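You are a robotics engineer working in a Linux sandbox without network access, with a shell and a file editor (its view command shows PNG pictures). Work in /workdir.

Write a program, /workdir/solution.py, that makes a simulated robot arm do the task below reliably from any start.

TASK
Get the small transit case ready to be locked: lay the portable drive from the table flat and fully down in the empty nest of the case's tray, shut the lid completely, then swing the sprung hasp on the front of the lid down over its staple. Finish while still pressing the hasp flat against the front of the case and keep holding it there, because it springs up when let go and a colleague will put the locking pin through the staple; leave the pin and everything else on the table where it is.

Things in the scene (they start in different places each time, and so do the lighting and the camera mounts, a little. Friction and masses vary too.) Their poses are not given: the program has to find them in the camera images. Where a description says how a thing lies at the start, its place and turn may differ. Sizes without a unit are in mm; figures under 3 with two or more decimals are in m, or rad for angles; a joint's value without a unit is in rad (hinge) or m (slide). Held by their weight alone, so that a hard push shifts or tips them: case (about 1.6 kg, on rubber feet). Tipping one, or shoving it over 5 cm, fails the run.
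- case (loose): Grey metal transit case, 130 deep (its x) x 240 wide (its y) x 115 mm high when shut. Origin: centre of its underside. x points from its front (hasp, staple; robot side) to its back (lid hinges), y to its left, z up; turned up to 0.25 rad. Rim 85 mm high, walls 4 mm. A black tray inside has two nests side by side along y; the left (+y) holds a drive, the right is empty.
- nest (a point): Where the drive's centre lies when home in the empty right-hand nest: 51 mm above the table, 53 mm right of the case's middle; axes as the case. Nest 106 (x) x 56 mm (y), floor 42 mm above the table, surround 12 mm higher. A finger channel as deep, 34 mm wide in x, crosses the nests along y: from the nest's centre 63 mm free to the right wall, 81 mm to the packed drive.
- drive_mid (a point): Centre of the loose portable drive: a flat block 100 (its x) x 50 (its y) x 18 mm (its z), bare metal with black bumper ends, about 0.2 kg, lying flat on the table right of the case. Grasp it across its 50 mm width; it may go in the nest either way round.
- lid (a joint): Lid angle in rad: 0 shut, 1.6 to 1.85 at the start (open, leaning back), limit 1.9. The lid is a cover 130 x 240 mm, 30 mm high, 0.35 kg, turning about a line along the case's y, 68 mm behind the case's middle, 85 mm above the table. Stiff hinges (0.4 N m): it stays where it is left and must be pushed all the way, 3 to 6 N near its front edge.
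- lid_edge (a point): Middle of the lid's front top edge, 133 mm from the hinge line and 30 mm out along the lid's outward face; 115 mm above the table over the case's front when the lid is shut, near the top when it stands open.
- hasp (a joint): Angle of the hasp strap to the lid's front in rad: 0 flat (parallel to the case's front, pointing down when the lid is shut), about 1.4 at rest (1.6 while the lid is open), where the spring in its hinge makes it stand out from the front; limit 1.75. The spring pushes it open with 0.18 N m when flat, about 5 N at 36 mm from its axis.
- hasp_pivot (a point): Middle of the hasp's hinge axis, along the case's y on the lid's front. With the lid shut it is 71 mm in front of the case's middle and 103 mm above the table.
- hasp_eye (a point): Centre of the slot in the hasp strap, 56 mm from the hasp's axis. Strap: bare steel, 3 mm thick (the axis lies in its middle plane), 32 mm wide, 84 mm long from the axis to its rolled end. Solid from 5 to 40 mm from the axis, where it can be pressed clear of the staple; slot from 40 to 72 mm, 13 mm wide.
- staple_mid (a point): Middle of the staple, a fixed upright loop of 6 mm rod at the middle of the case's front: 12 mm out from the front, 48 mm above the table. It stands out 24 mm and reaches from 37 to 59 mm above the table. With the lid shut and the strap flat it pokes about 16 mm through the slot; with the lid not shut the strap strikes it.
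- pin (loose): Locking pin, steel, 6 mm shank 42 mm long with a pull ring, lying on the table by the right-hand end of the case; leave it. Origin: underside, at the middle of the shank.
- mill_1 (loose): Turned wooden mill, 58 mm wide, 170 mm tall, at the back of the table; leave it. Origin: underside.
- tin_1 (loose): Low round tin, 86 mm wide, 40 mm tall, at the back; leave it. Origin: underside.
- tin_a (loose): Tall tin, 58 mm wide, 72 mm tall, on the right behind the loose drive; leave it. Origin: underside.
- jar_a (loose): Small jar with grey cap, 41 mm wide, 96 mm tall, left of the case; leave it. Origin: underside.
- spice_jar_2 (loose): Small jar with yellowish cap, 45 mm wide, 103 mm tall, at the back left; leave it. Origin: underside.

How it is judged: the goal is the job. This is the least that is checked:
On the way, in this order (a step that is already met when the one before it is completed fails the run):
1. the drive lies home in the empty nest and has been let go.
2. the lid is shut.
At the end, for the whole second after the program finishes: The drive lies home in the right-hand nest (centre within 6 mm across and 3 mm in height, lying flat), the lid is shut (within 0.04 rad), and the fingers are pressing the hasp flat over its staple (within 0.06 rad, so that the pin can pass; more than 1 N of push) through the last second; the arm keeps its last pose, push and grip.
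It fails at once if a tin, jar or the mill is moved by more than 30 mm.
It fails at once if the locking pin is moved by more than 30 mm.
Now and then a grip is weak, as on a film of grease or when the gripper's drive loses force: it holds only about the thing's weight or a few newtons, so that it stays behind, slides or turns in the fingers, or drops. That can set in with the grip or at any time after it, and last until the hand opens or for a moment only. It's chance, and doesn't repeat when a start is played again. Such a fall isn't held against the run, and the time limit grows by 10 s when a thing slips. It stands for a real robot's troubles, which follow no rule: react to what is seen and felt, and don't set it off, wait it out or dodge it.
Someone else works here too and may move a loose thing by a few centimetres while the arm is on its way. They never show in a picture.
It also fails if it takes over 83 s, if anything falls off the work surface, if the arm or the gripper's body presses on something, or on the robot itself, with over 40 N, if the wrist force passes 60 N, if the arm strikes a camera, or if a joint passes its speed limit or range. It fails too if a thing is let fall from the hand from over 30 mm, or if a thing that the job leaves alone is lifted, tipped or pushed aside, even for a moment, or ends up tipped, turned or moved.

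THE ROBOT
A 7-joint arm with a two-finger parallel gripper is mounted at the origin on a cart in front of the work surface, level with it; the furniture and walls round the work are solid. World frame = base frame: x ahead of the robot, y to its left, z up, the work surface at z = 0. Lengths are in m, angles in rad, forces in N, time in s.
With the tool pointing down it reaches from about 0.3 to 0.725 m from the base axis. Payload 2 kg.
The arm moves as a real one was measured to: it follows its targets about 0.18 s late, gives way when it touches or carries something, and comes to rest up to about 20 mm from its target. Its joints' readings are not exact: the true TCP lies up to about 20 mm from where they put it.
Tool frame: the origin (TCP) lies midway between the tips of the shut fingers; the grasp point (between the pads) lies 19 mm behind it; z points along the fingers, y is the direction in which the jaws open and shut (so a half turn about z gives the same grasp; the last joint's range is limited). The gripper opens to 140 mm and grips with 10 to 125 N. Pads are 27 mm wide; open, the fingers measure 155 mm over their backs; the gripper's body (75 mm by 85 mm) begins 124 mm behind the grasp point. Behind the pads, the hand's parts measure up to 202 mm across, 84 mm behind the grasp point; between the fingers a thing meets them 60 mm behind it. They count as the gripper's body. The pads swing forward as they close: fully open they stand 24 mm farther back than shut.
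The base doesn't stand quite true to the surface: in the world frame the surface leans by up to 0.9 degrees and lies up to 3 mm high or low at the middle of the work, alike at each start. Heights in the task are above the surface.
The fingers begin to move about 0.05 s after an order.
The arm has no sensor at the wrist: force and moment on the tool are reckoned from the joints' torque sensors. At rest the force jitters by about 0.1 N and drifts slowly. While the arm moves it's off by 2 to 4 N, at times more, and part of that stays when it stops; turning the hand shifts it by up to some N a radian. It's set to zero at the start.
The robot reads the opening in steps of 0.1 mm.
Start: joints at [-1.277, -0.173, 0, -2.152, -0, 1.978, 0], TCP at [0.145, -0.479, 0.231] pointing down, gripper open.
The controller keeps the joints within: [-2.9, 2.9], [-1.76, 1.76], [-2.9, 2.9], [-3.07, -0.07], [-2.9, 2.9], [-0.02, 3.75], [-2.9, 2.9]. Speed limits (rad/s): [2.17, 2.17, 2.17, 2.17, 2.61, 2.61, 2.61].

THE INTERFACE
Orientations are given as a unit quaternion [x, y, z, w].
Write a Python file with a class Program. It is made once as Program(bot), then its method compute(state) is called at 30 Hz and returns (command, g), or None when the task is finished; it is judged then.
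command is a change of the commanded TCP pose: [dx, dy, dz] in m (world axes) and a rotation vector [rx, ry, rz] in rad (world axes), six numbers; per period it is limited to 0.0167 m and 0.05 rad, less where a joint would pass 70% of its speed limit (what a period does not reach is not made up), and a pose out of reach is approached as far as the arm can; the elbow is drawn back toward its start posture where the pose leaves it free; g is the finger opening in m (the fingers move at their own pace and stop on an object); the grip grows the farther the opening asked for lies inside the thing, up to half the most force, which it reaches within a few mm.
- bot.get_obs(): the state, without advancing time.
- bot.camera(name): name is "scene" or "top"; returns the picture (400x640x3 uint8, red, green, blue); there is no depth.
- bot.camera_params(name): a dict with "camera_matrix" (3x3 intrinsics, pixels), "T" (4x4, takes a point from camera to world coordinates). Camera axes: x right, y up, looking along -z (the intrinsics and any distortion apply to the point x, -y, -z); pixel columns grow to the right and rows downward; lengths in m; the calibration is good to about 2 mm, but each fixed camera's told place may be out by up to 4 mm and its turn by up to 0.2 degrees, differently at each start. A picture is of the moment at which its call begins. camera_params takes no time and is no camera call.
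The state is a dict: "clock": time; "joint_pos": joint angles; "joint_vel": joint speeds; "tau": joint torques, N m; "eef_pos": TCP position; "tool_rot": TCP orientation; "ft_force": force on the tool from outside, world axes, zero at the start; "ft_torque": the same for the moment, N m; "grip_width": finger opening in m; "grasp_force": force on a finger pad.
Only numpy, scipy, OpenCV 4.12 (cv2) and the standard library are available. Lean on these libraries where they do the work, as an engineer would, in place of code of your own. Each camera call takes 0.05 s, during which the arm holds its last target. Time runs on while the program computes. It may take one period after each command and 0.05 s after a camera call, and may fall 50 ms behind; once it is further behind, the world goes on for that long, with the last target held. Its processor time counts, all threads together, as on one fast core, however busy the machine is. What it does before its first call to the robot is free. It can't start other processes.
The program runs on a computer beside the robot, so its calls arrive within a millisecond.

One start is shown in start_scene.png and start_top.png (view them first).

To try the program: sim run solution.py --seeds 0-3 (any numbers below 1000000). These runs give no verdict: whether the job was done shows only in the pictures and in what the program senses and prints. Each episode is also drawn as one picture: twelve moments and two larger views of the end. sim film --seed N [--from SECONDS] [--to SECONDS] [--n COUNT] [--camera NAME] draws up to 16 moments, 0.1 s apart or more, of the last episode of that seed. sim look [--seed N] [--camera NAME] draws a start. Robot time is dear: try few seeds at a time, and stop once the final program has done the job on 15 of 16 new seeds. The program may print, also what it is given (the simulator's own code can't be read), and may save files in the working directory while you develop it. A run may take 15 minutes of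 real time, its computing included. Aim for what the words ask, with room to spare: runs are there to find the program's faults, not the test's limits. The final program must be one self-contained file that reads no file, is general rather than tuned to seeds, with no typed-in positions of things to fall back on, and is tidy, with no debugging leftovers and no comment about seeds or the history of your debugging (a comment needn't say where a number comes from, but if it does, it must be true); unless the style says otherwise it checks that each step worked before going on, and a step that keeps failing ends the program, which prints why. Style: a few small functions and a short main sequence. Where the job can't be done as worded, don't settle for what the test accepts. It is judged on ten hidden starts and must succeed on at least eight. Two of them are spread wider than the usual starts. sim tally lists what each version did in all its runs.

View /workdir/start_scene.png

View /workdir/start_top.png

```bash
cd /workdir; ls -la; sim --help; sim run --help; sim look --help; sim film --help; python3 -V; nproc
```

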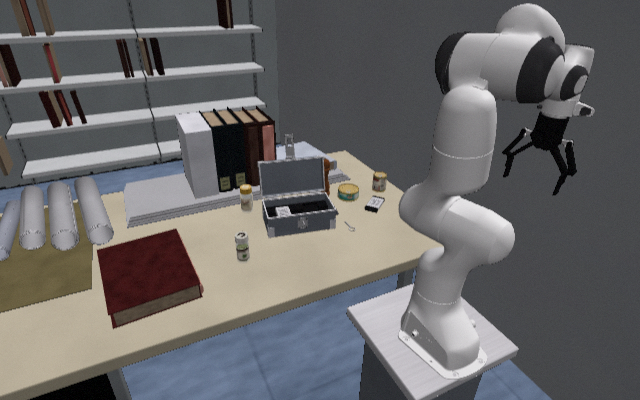

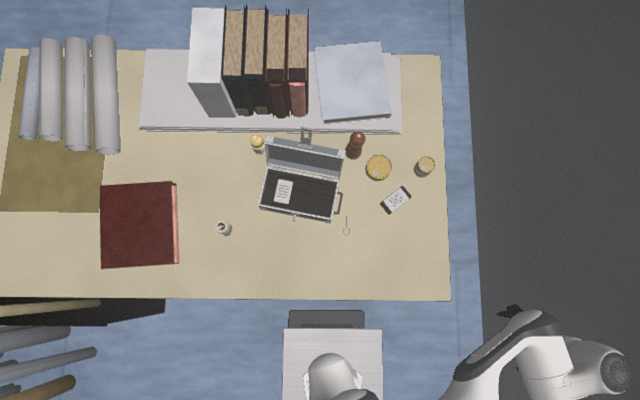

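```text
total 804
drwxr-xr-x  3 agent agent   4096 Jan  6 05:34 .
drwxr-xr-x 23 root  root    4096 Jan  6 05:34 ..
drwxr-xr-x  2 agent agent   4096 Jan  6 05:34 pics
-rw-r--r--  1 agent agent 397869 Jan  1  1970 start_scene.png
-rw-r--r--  1 agent agent 407142 Jan  1  1970 start_top.png
usage: sim [-h] {run,look,film,tally} ...

positional arguments:
  {run,look,film,tally}

options:
  -h, --help            show this help message and exit
usage: sim run [-h] [--seeds SEEDS] [--film] program

positional arguments:
  program

options:
  -h, --help     show this help message and exit
  --seeds SEEDS
  --film
usage: sim look [-h] [--seed SEED] [--camera CAMERA]

options:
  -h, --help       show this help message and exit
  --seed SEED
  --camera CAMERA
usage: sim film [-h] [--seed SEED] [--from START] [--to STOP] [--n N]
                [--camera CAMERA]

options:
  -h, --help       show this help message and exit
  --seed SEED
  --from START
  --to STOP
  --n N
  --camera CAMERA
Python 3.13.15
4
```

```bash
cd /workdir; cat > probe.py <<'E'
import numpy as np, cv2, pickle, time, os
class Program:
    def __init__(s,bot):
        s.bot=bot
        d={n:(bot.camera(n),bot.camera_params(n)) for n in('scene','top')}
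        d['obs']=bot.get_obs()
        d['more']=[{n:bot.camera(n) for n in('scene','top')} for i in range(3)]
        os.makedirs('data',exist_ok=True)
        k=len(os.listdir('data'))
        pickle.dump(d,open(f'data/s{k}.pkl','wb'))
        np.set_printoptions(precision=4,suppress=True)
        print(k,d['scene'][1],d['top'][1],d['obs'])
    def compute(s,st): return None
E
sim run probe.py --seeds 0-1; ls pics data; sim look --seed 2; python3 -c "
import cv2
a=cv2.imread('start_top.png')[110:260,220:460];b=cv2.imread('start_scene.png')[120:270,200:440]
import numpy as np
cv2.imwrite('z.png',cv2.resize(np.vstack([a,b]),None,fx=5,fy=5,interpolation=cv2.INTER_CUBIC))"; pip list 2>/dev/null
```

View /workdir/z.png

```text
seed 0: ran (1.7 s)
  peaks (forces smoothed over 0.04 s; joint_speed as a share of its limit): {'wrist_N': 0.07, 'joint_speed': 0.0}
  printed:
    1 {'camera_matrix': array([[389.916 ,   0.    , 313.4512],
           [  0.    , 389.916 , 193.0072],
           [  0.    ,   0.    ,   1.    ]]), 'T': array([[-0.4659,  0.4235, -0.7769, -0.5294],
           [-0.8847, -0.2402,  0.3995,  0.5765],
           [-0.0175,  0.8735,  0.4866,  0.7911],
           [ 0.    ,  0.    ,  0.    ,  1.    ]])} {'camera_matrix': array([[437.5419,   0.    , 318.2443],
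           [  0.    , 437.5419, 201.2016],
           [  0.    ,   0.    ,   1.    ]]), 'T': array([[ 0.004 ,  0.9824, -0.1866,  0.2861],
           [-0.9999,  0.0061,  0.0105,  0.0928],
           [ 0.0114,  0.1866,  0.9824,  1.4419],
           [ 0.    ,  0.    ,  0.    ,  1.    ]])} {'clock': 0.1, 'joint_pos': array([-1.277 , -0.1677, -0.    , -2.1511, -0.    ,  1.9785, -0.    ]), 'joint_vel': array([ 0.0001,  0.0013, -0.0021,  0.0025,  0.0014, -0.0005,  0.0007]), 'tau': array([  0.0476, -26.7291,  -0.1526,  24.1792,   0.6467,   2.5975,
            -0.0299]), 'eef_pos': array([ 0.1447, -0.4783,  0.2286]), 'tool_rot': array([ 0.803 , -0.596 , -0.002 , -0.0015]), 'ft_force': array([ 0.0188, -0.0228,  0.0905]), 'ft_torque': array([-0.0044, -0.0122, -0.0016]), 'grasp_force': 0.0, 'grip_width': 0.139932}
seed 1: ran (1.7 s)
  peaks (forces smoothed over 0.04 s; joint_speed as a share of its limit): {'wrist_N': 0.07, 'joint_speed': 0.0}
  printed:
    0 {'camera_matrix': array([[389.916 ,   0.    , 313.4512],
           [  0.    , 389.916 , 193.0072],
           [  0.    ,   0.    ,   1.    ]]), 'T': array([[-0.4376,  0.4377, -0.7854, -0.5141],
           [-0.8992, -0.2099,  0.3839,  0.5944],
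           [ 0.0032,  0.8742,  0.4855,  0.7956],
           [ 0.    ,  0.    ,  0.    ,  1.    ]])} {'camera_matrix': array([[437.5419,   0.    , 318.2443],
           [  0.    , 437.5419, 201.2016],
           [  0.    ,   0.    ,   1.    ]]), 'T': array([[-0.0192,  0.9866, -0.1623,  0.2883],
           [-0.9997, -0.0167,  0.0167,  0.0813],
           [ 0.0138,  0.1626,  0.9866,  1.4391],
           [ 0.    ,  0.    ,  0.    ,  1.    ]])} {'clock': 0.1, 'joint_pos': array([-1.277 , -0.1677, -0.    , -2.1511,  0.    ,  1.9785,  0.    ]), 'joint_vel': array([-0.0022, -0.0016,  0.0008,  0.0014, -0.0023,  0.0019,  0.0027]), 'tau': array([  0.0736, -26.7412,  -0.1265,  24.2072,   0.651 ,   2.6093,
            -0.0367]), 'eef_pos': array([ 0.1447, -0.4783,  0.2286]), 'tool_rot': array([ 0.803 , -0.596 , -0.002 , -0.0015]), 'ft_force': array([0.0177, 0.0177, 0.0707]), 'ft_torque': array([ 0.0073,  0.0036, -0.0019]), 'grasp_force': 0.0, 'grip_width': 0.139932}
2 run
data:
s0.pkl
s1.pkl

pics:
picture: /workdir/pics/look_1.png
```

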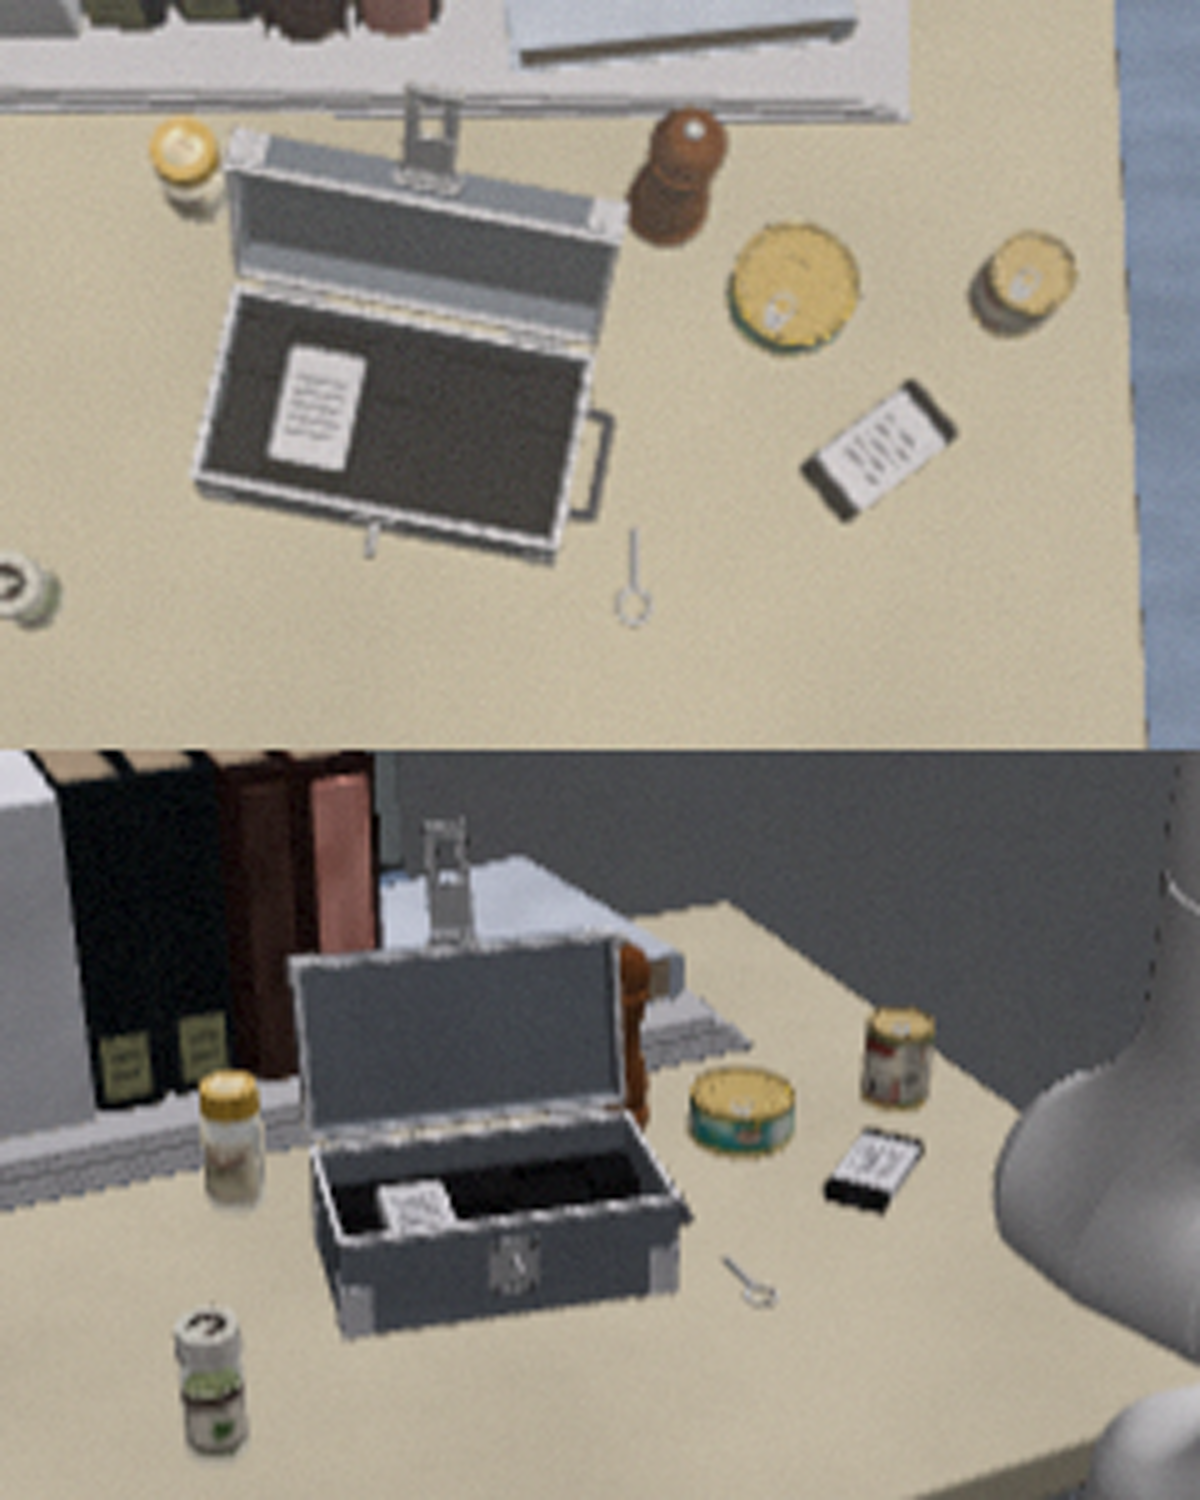

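```bash
cd /workdir; rm -r data; sed -i "s/k=len(os.listdir('data'))/k=int(abs(d['top'][1]['T'][0,3])*1e7)/; s/print(k,.*/print(k)/" probe.py; sim run probe.py --seeds 0-11 | grep -A3 ^seed | grep -v -e peaks -e printed | paste - - > map.txt; cat map.txt; ls pics
```

```text
seed 0: ran (1.7 s)	    2860539
seed 1: ran (1.7 s)	    2883056
seed 2: ran (1.7 s)	    2728060
seed 3: ran (1.7 s)	    2882922
seed 4: ran (1.7 s)	    2897816
seed 5: ran (1.7 s)	    2625204
seed 6: ran (1.7 s)	    2712969
seed 7: ran (1.7 s)	    2895346
seed 8: ran (1.7 s)	    2628166
seed 9: ran (1.7 s)	    2580841
seed 10: ran (1.7 s)	    2763160
seed 11: ran (1.7 s)	    2658870
look_1.png
```

```bash
cd /workdir; while read a n b c d k; do mv data/s$k.pkl data/${n%:}.pkl; done < map.txt; python3 -c "
import cv2,pickle,numpy as np
D=[pickle.load(open(f'data/{i}.pkl','rb')) for i in range(12)]
for n,sl in (('top',np.s_[100:280,210:470]),('scene',np.s_[100:280,190:450])):
  im=[cv2.resize(d[n][0][sl][...,::-1],None,fx=2.4,fy=2.4,interpolation=cv2.INTER_CUBIC) for d in D]
  cv2.imwrite(n+'.png',np.vstack([np.hstack(im[i:i+3]) for i in range(0,12,3)]))
d=D[0];print(np.std(d['top'][0].astype(float)-d['more'][0]['top'])/1.414)
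"
```

View /workdir/top.png

View /workdir/scene.png

```text
2.532556929240233
```

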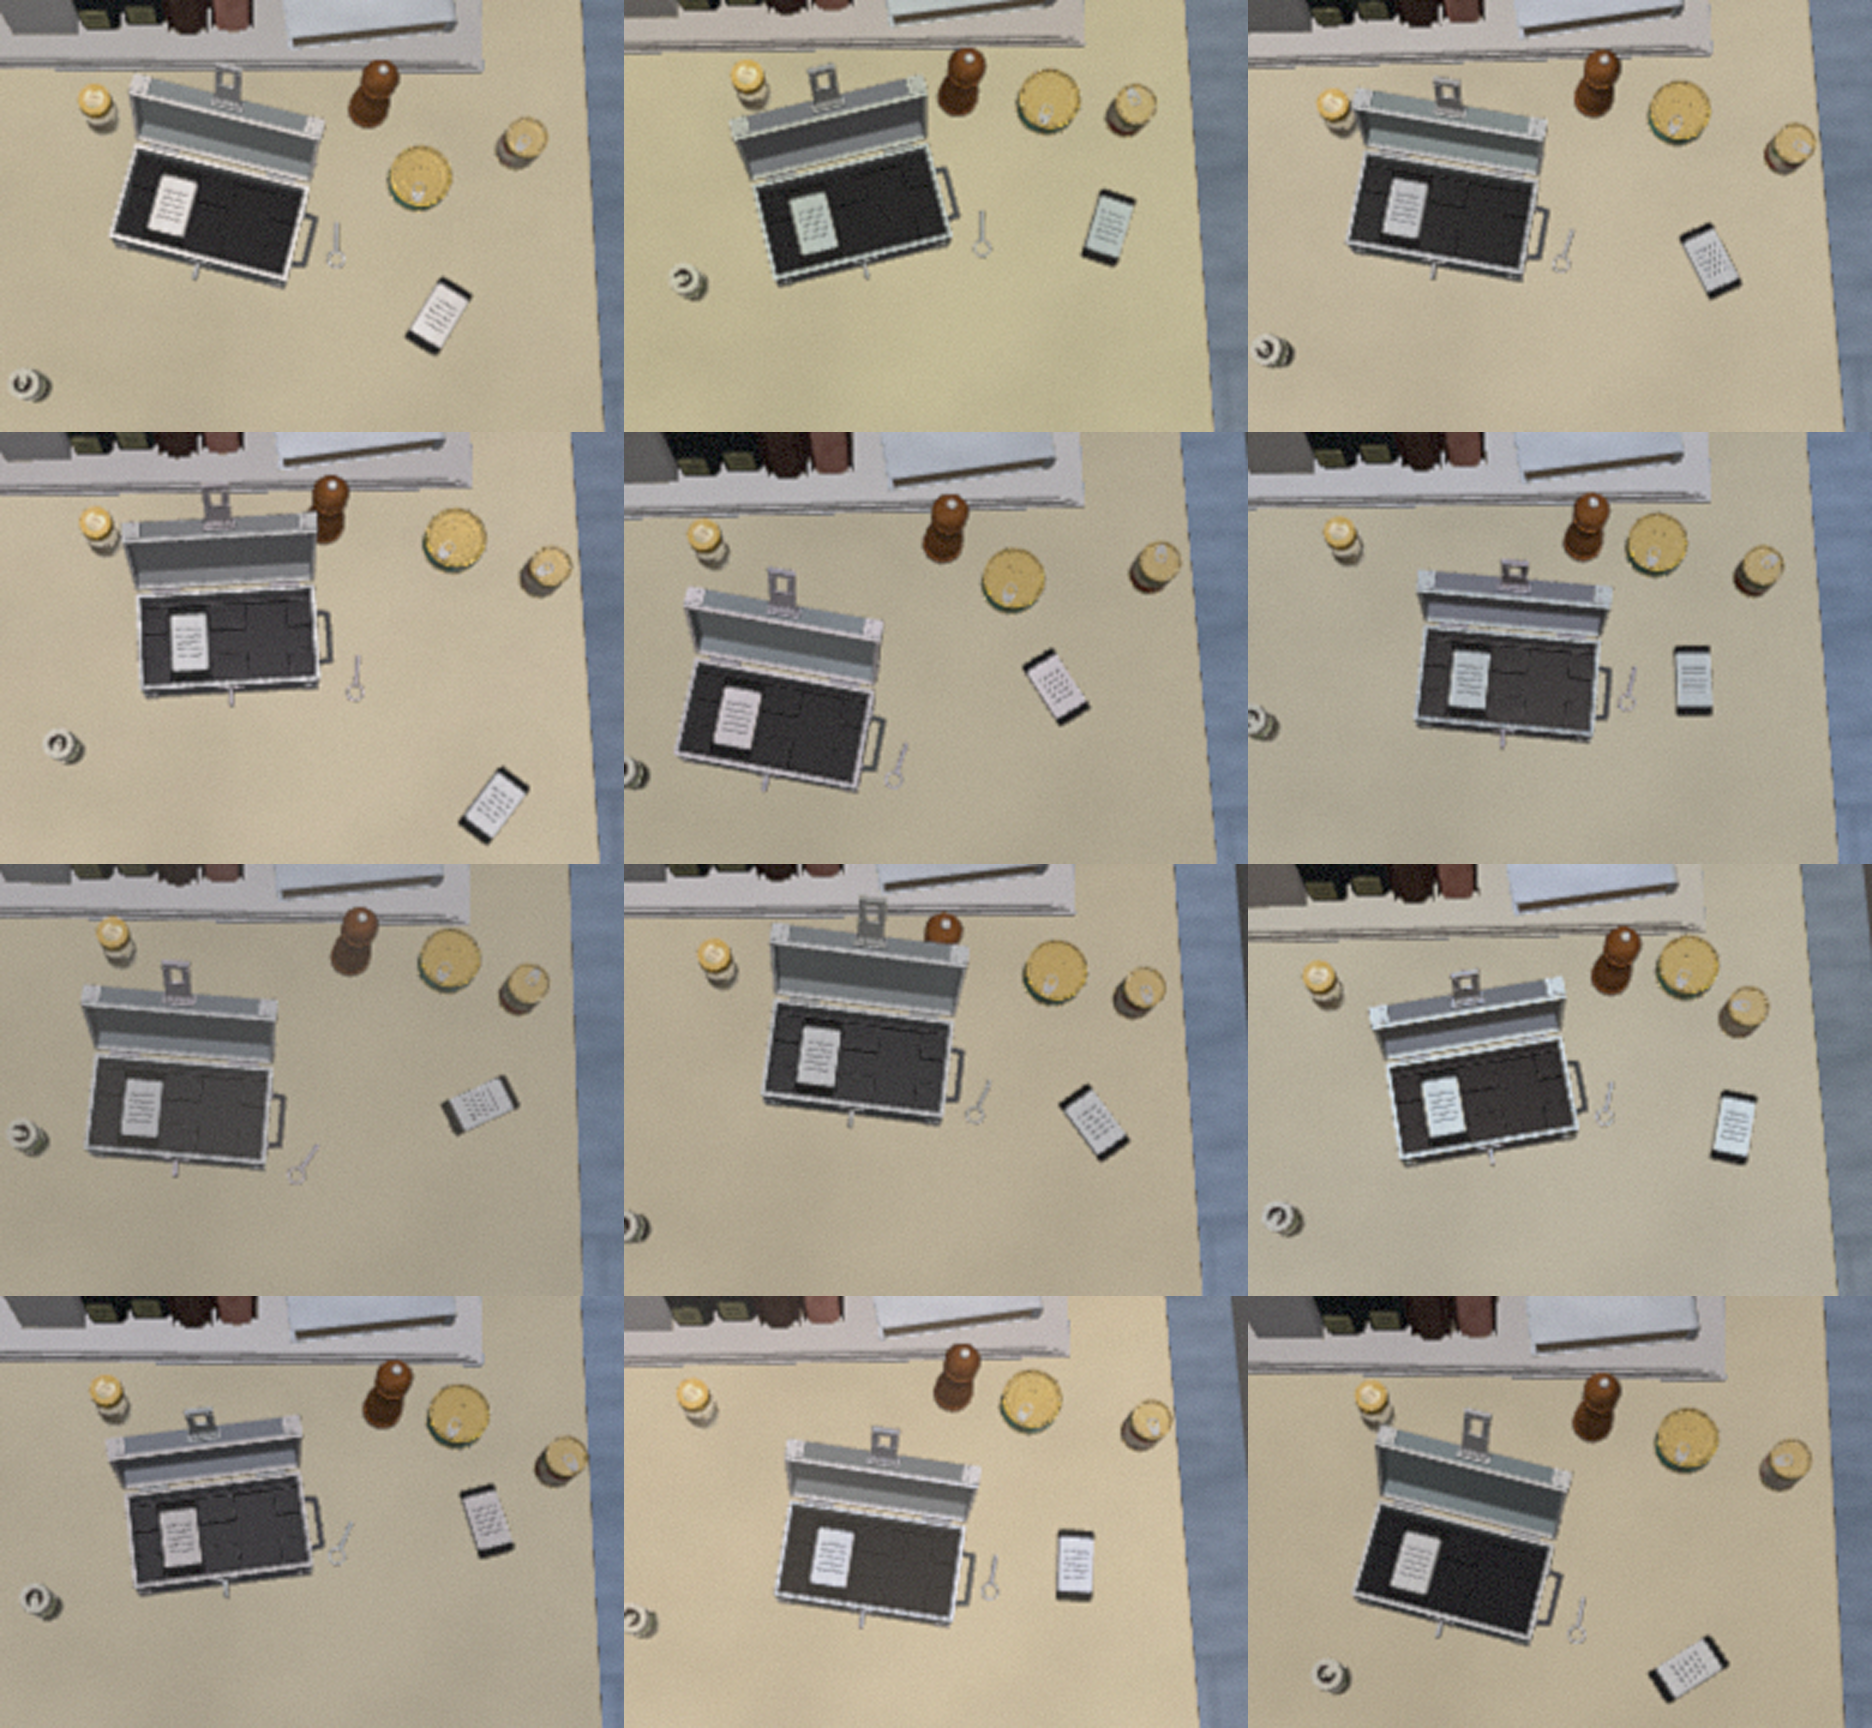

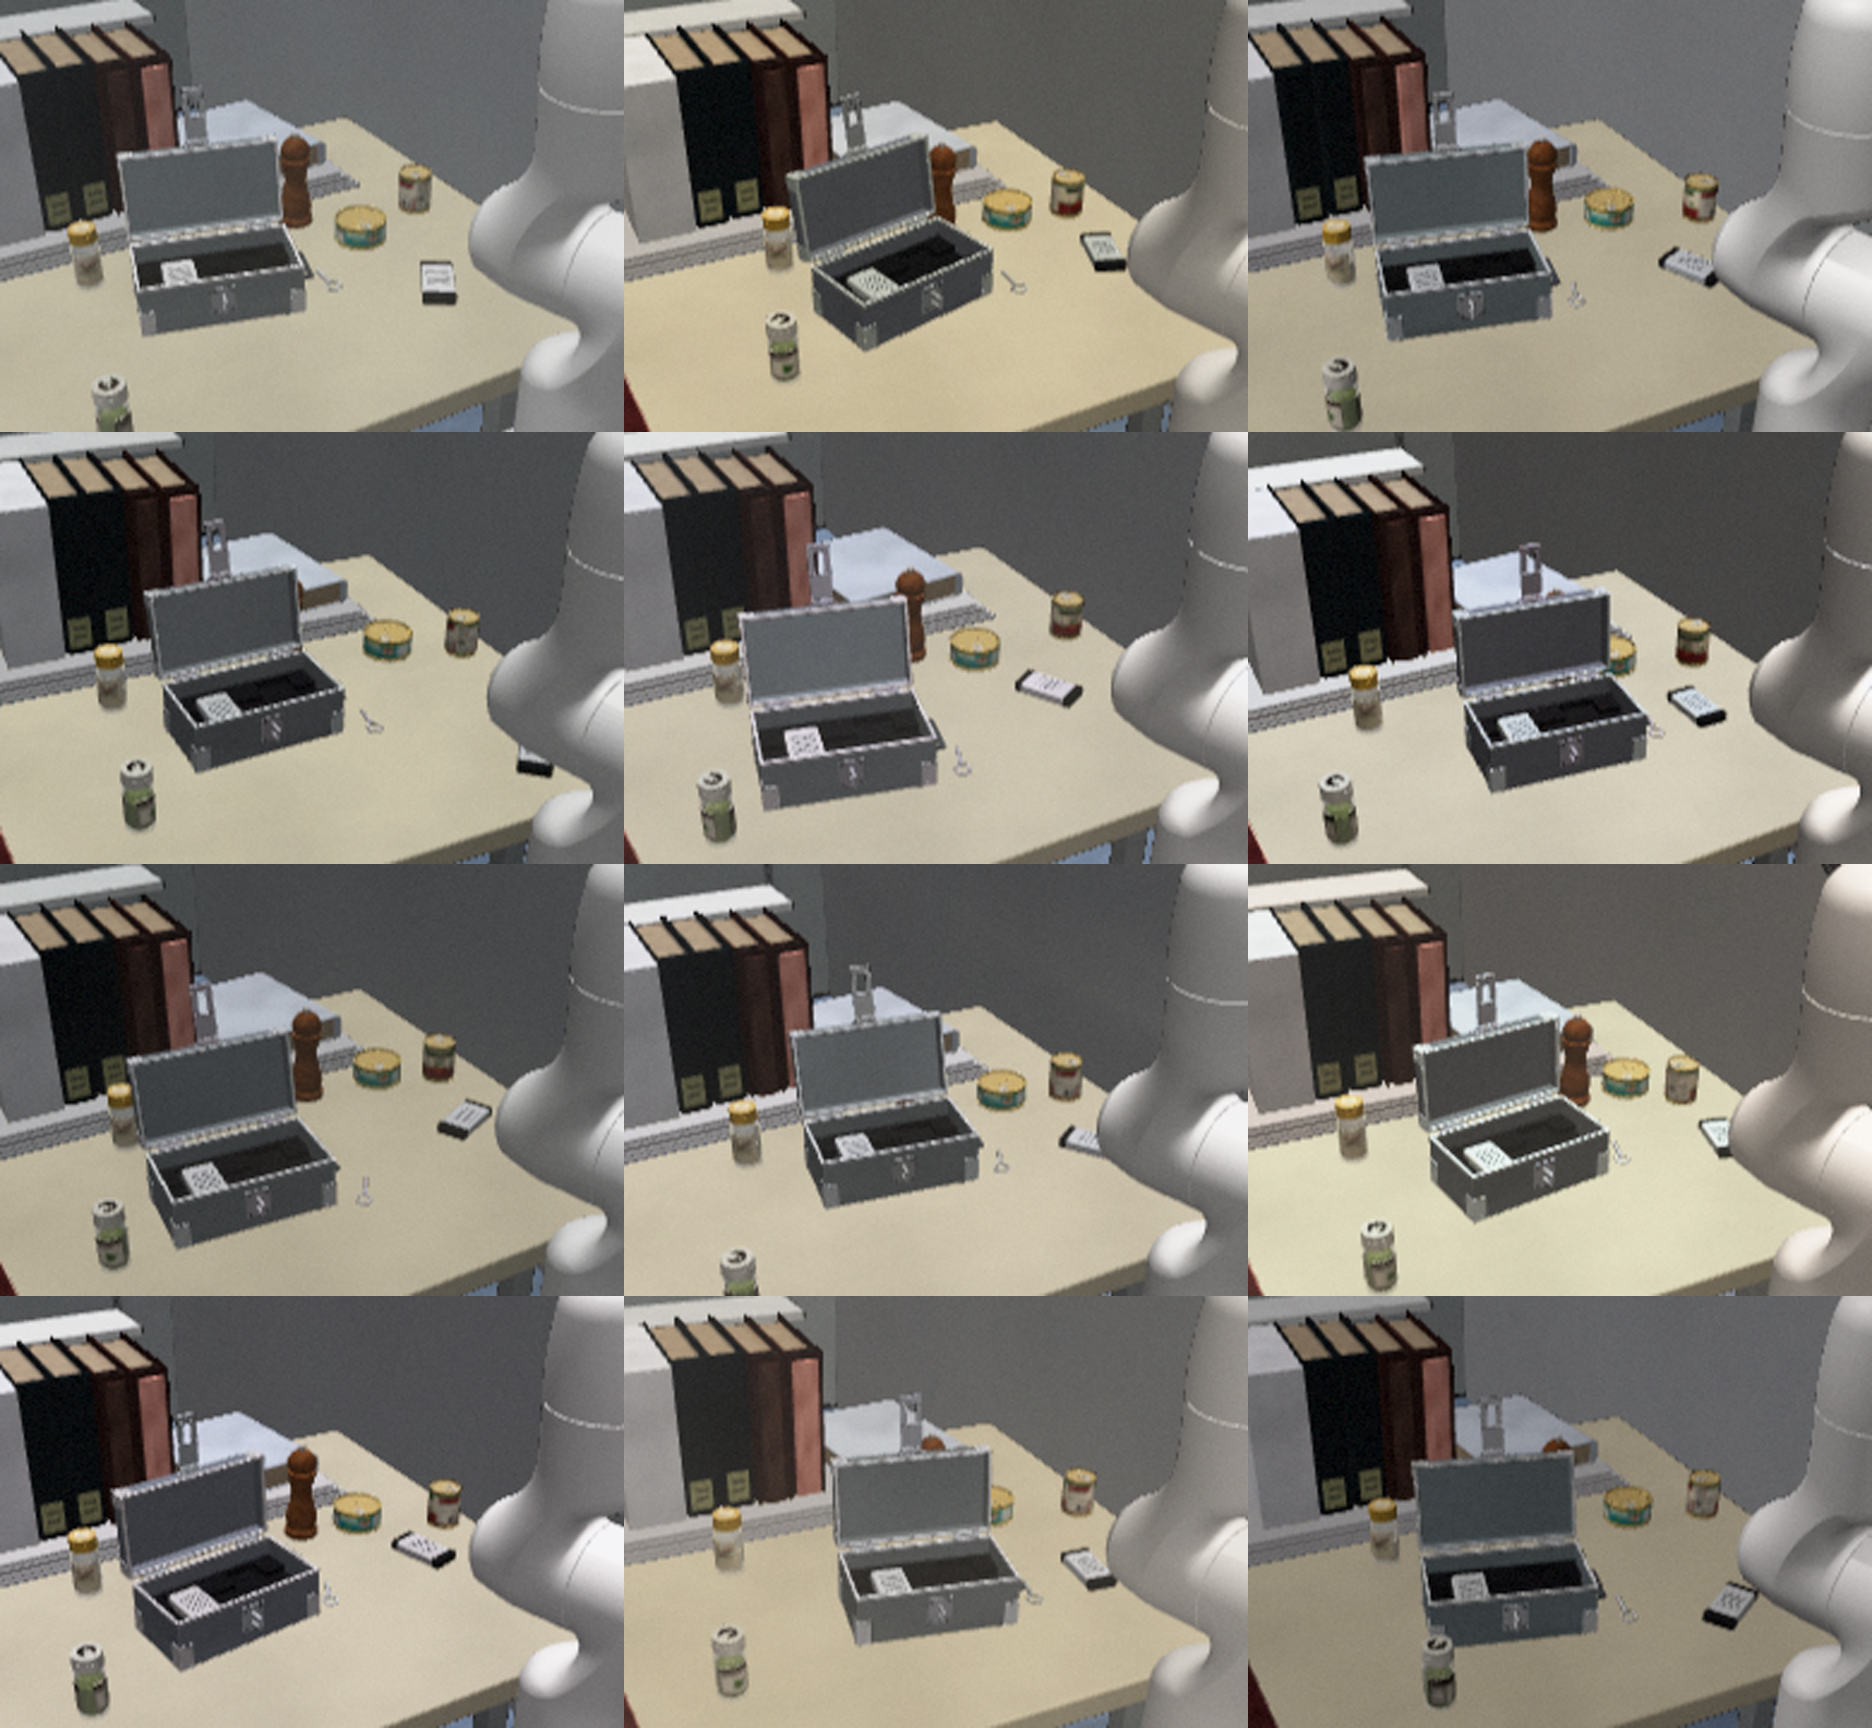

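```bash
cd /workdir; cat > vis.py <<'E'
import numpy as np, cv2
from scipy.optimize import minimize
from scipy.ndimage import map_coordinates
from scipy.spatial.transform import Rotation as Rot
def rz(a): return Rot.from_euler('z',a).as_matrix()
class View:
    def __init__(s,img,p):
        s.rgb=img.astype(np.float32); s.img=s.rgb[...,2].copy(); s.K=p['camera_matrix']; s.T=p['T']
    def project(s,P):
        q=(np.asarray(P)-s.T[:3,3])@s.T[:3,:3]*[1,-1,-1]@s.K.T
        return q[...,:2]/q[...,2:]
    def sample(s,P):
        u=s.project(P)
        return map_coordinates(s.img,[u[...,1],u[...,0]],order=1,mode='nearest')
def grid(xs,ys,z):
    X,Y=np.meshgrid(xs,ys,indexing='ij'); return np.stack([X,Y,np.full_like(X,z)],-1)
def search(v,z,shade,half,yaws,xr,yr,step=.004):
    G=grid(np.arange(*xr,step),np.arange(*yr,step),z); plan=v.sample(G).astype(np.float32)
    n=[int(h/step) for h in half]
    L=grid(np.arange(-n[0],n[0]+1)*step,np.arange(-n[1],n[1]+1)*step,0)
    best=(-1,)
    for a in yaws:
        q=L@rz(a); t=shade(abs(q[...,0]),q[...,1]).astype(np.float32)
        r=cv2.matchTemplate(plan,t,cv2.TM_CCOEFF_NORMED)
        i,j=np.unravel_index(r.argmax(),r.shape)
        if r[i,j]>best[0]: best=(r[i,j],*G[i+n[0],j+n[1],:2],a)
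    return best
def drive_shade(x,y):
    return np.where((x<.05)&(abs(y)<.025),np.where(x>.04,0,1.2),1.)
def case_shade(x,y):
    return np.where((x<.061)&(abs(y)<.116),np.where((x<.04)&(abs(y-.053)<.025),1,0),1.)
if __name__=='__main__':
    import pickle,time
    out=[]
    for i in range(12):
        d=pickle.load(open(f'data/{i}.pkl','rb')); v=View(*d['top']); t=time.time()
        c=search(v,.085,case_shade,(.08,.135),np.arange(-.4,.41,.05),(.3,.8),(-.25,.4))
        e=search(v,.018,drive_shade,(.06,.06),np.arange(-1.57,1.57,.1),(.25,.8),(-.5,.05))
        print(i,np.round(c,3),np.round(e,3),time.time()-t)
        for k,(n,z) in enumerate(((c,.085),(e,.018))):
            h=.14 if k==0 else .07
            L=grid(np.linspace(h,-h,300),np.linspace(h,-h,300),0)@rz(n[3]).T+[n[1],n[2],z]
            u=v.project(L).astype(np.float32); out.append(cv2.remap(d['top'][0][...,::-1].copy(),u[...,0],u[...,1],cv2.INTER_CUBIC))
    cv2.imwrite('z.png',np.vstack([np.hstack(out[i:i+6]) for i in range(0,24,6)]))
E
python3 vis.py
```

View /workdir/z.png

```text
0 [ 0.829  0.588  0.146 -0.25 ] [ 0.86   0.458 -0.168 -0.57 ] 0.019449472427368164
1 [0.858 0.556 0.102 0.25 ] [ 0.837  0.542 -0.252 -0.37 ] 0.014679431915283203
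2 [ 0.855  0.572  0.154 -0.2  ] [ 0.833  0.506 -0.212  0.43 ] 0.014647245407104492
3 [0.792 0.576 0.11  0.05 ] [ 0.845  0.354 -0.248 -0.67 ] 0.015022754669189453
4 [ 0.853  0.492  0.202 -0.2  ] [ 0.863  0.542 -0.18   0.53 ] 0.015193700790405273
5 [ 0.815  0.532  0.066 -0.1  ] [ 0.804  0.542 -0.2   -0.07 ] 0.014802932739257812
6 [ 0.845  0.516  0.166 -0.05 ] [ 0.83   0.546 -0.248 -1.07 ] 0.014715909957885742
7 [ 0.805  0.584  0.074 -0.15 ] [ 0.852  0.506 -0.248  0.63 ] 0.014307975769042969
8 [0.807 0.556 0.09  0.15 ] [ 0.846  0.518 -0.264 -0.27 ] 0.014413118362426758
9 [0.827 0.548 0.138 0.15 ] [ 0.821  0.578 -0.236  0.33 ] 0.014518260955810547
10 [ 0.831  0.5    0.062 -0.15 ] [ 0.826  0.498 -0.224 -0.07 ] 0.01421213150024414
11 [ 0.852  0.504  0.138 -0.25 ] [ 0.86   0.39  -0.176 -0.97 ] 0.014648199081420898
```

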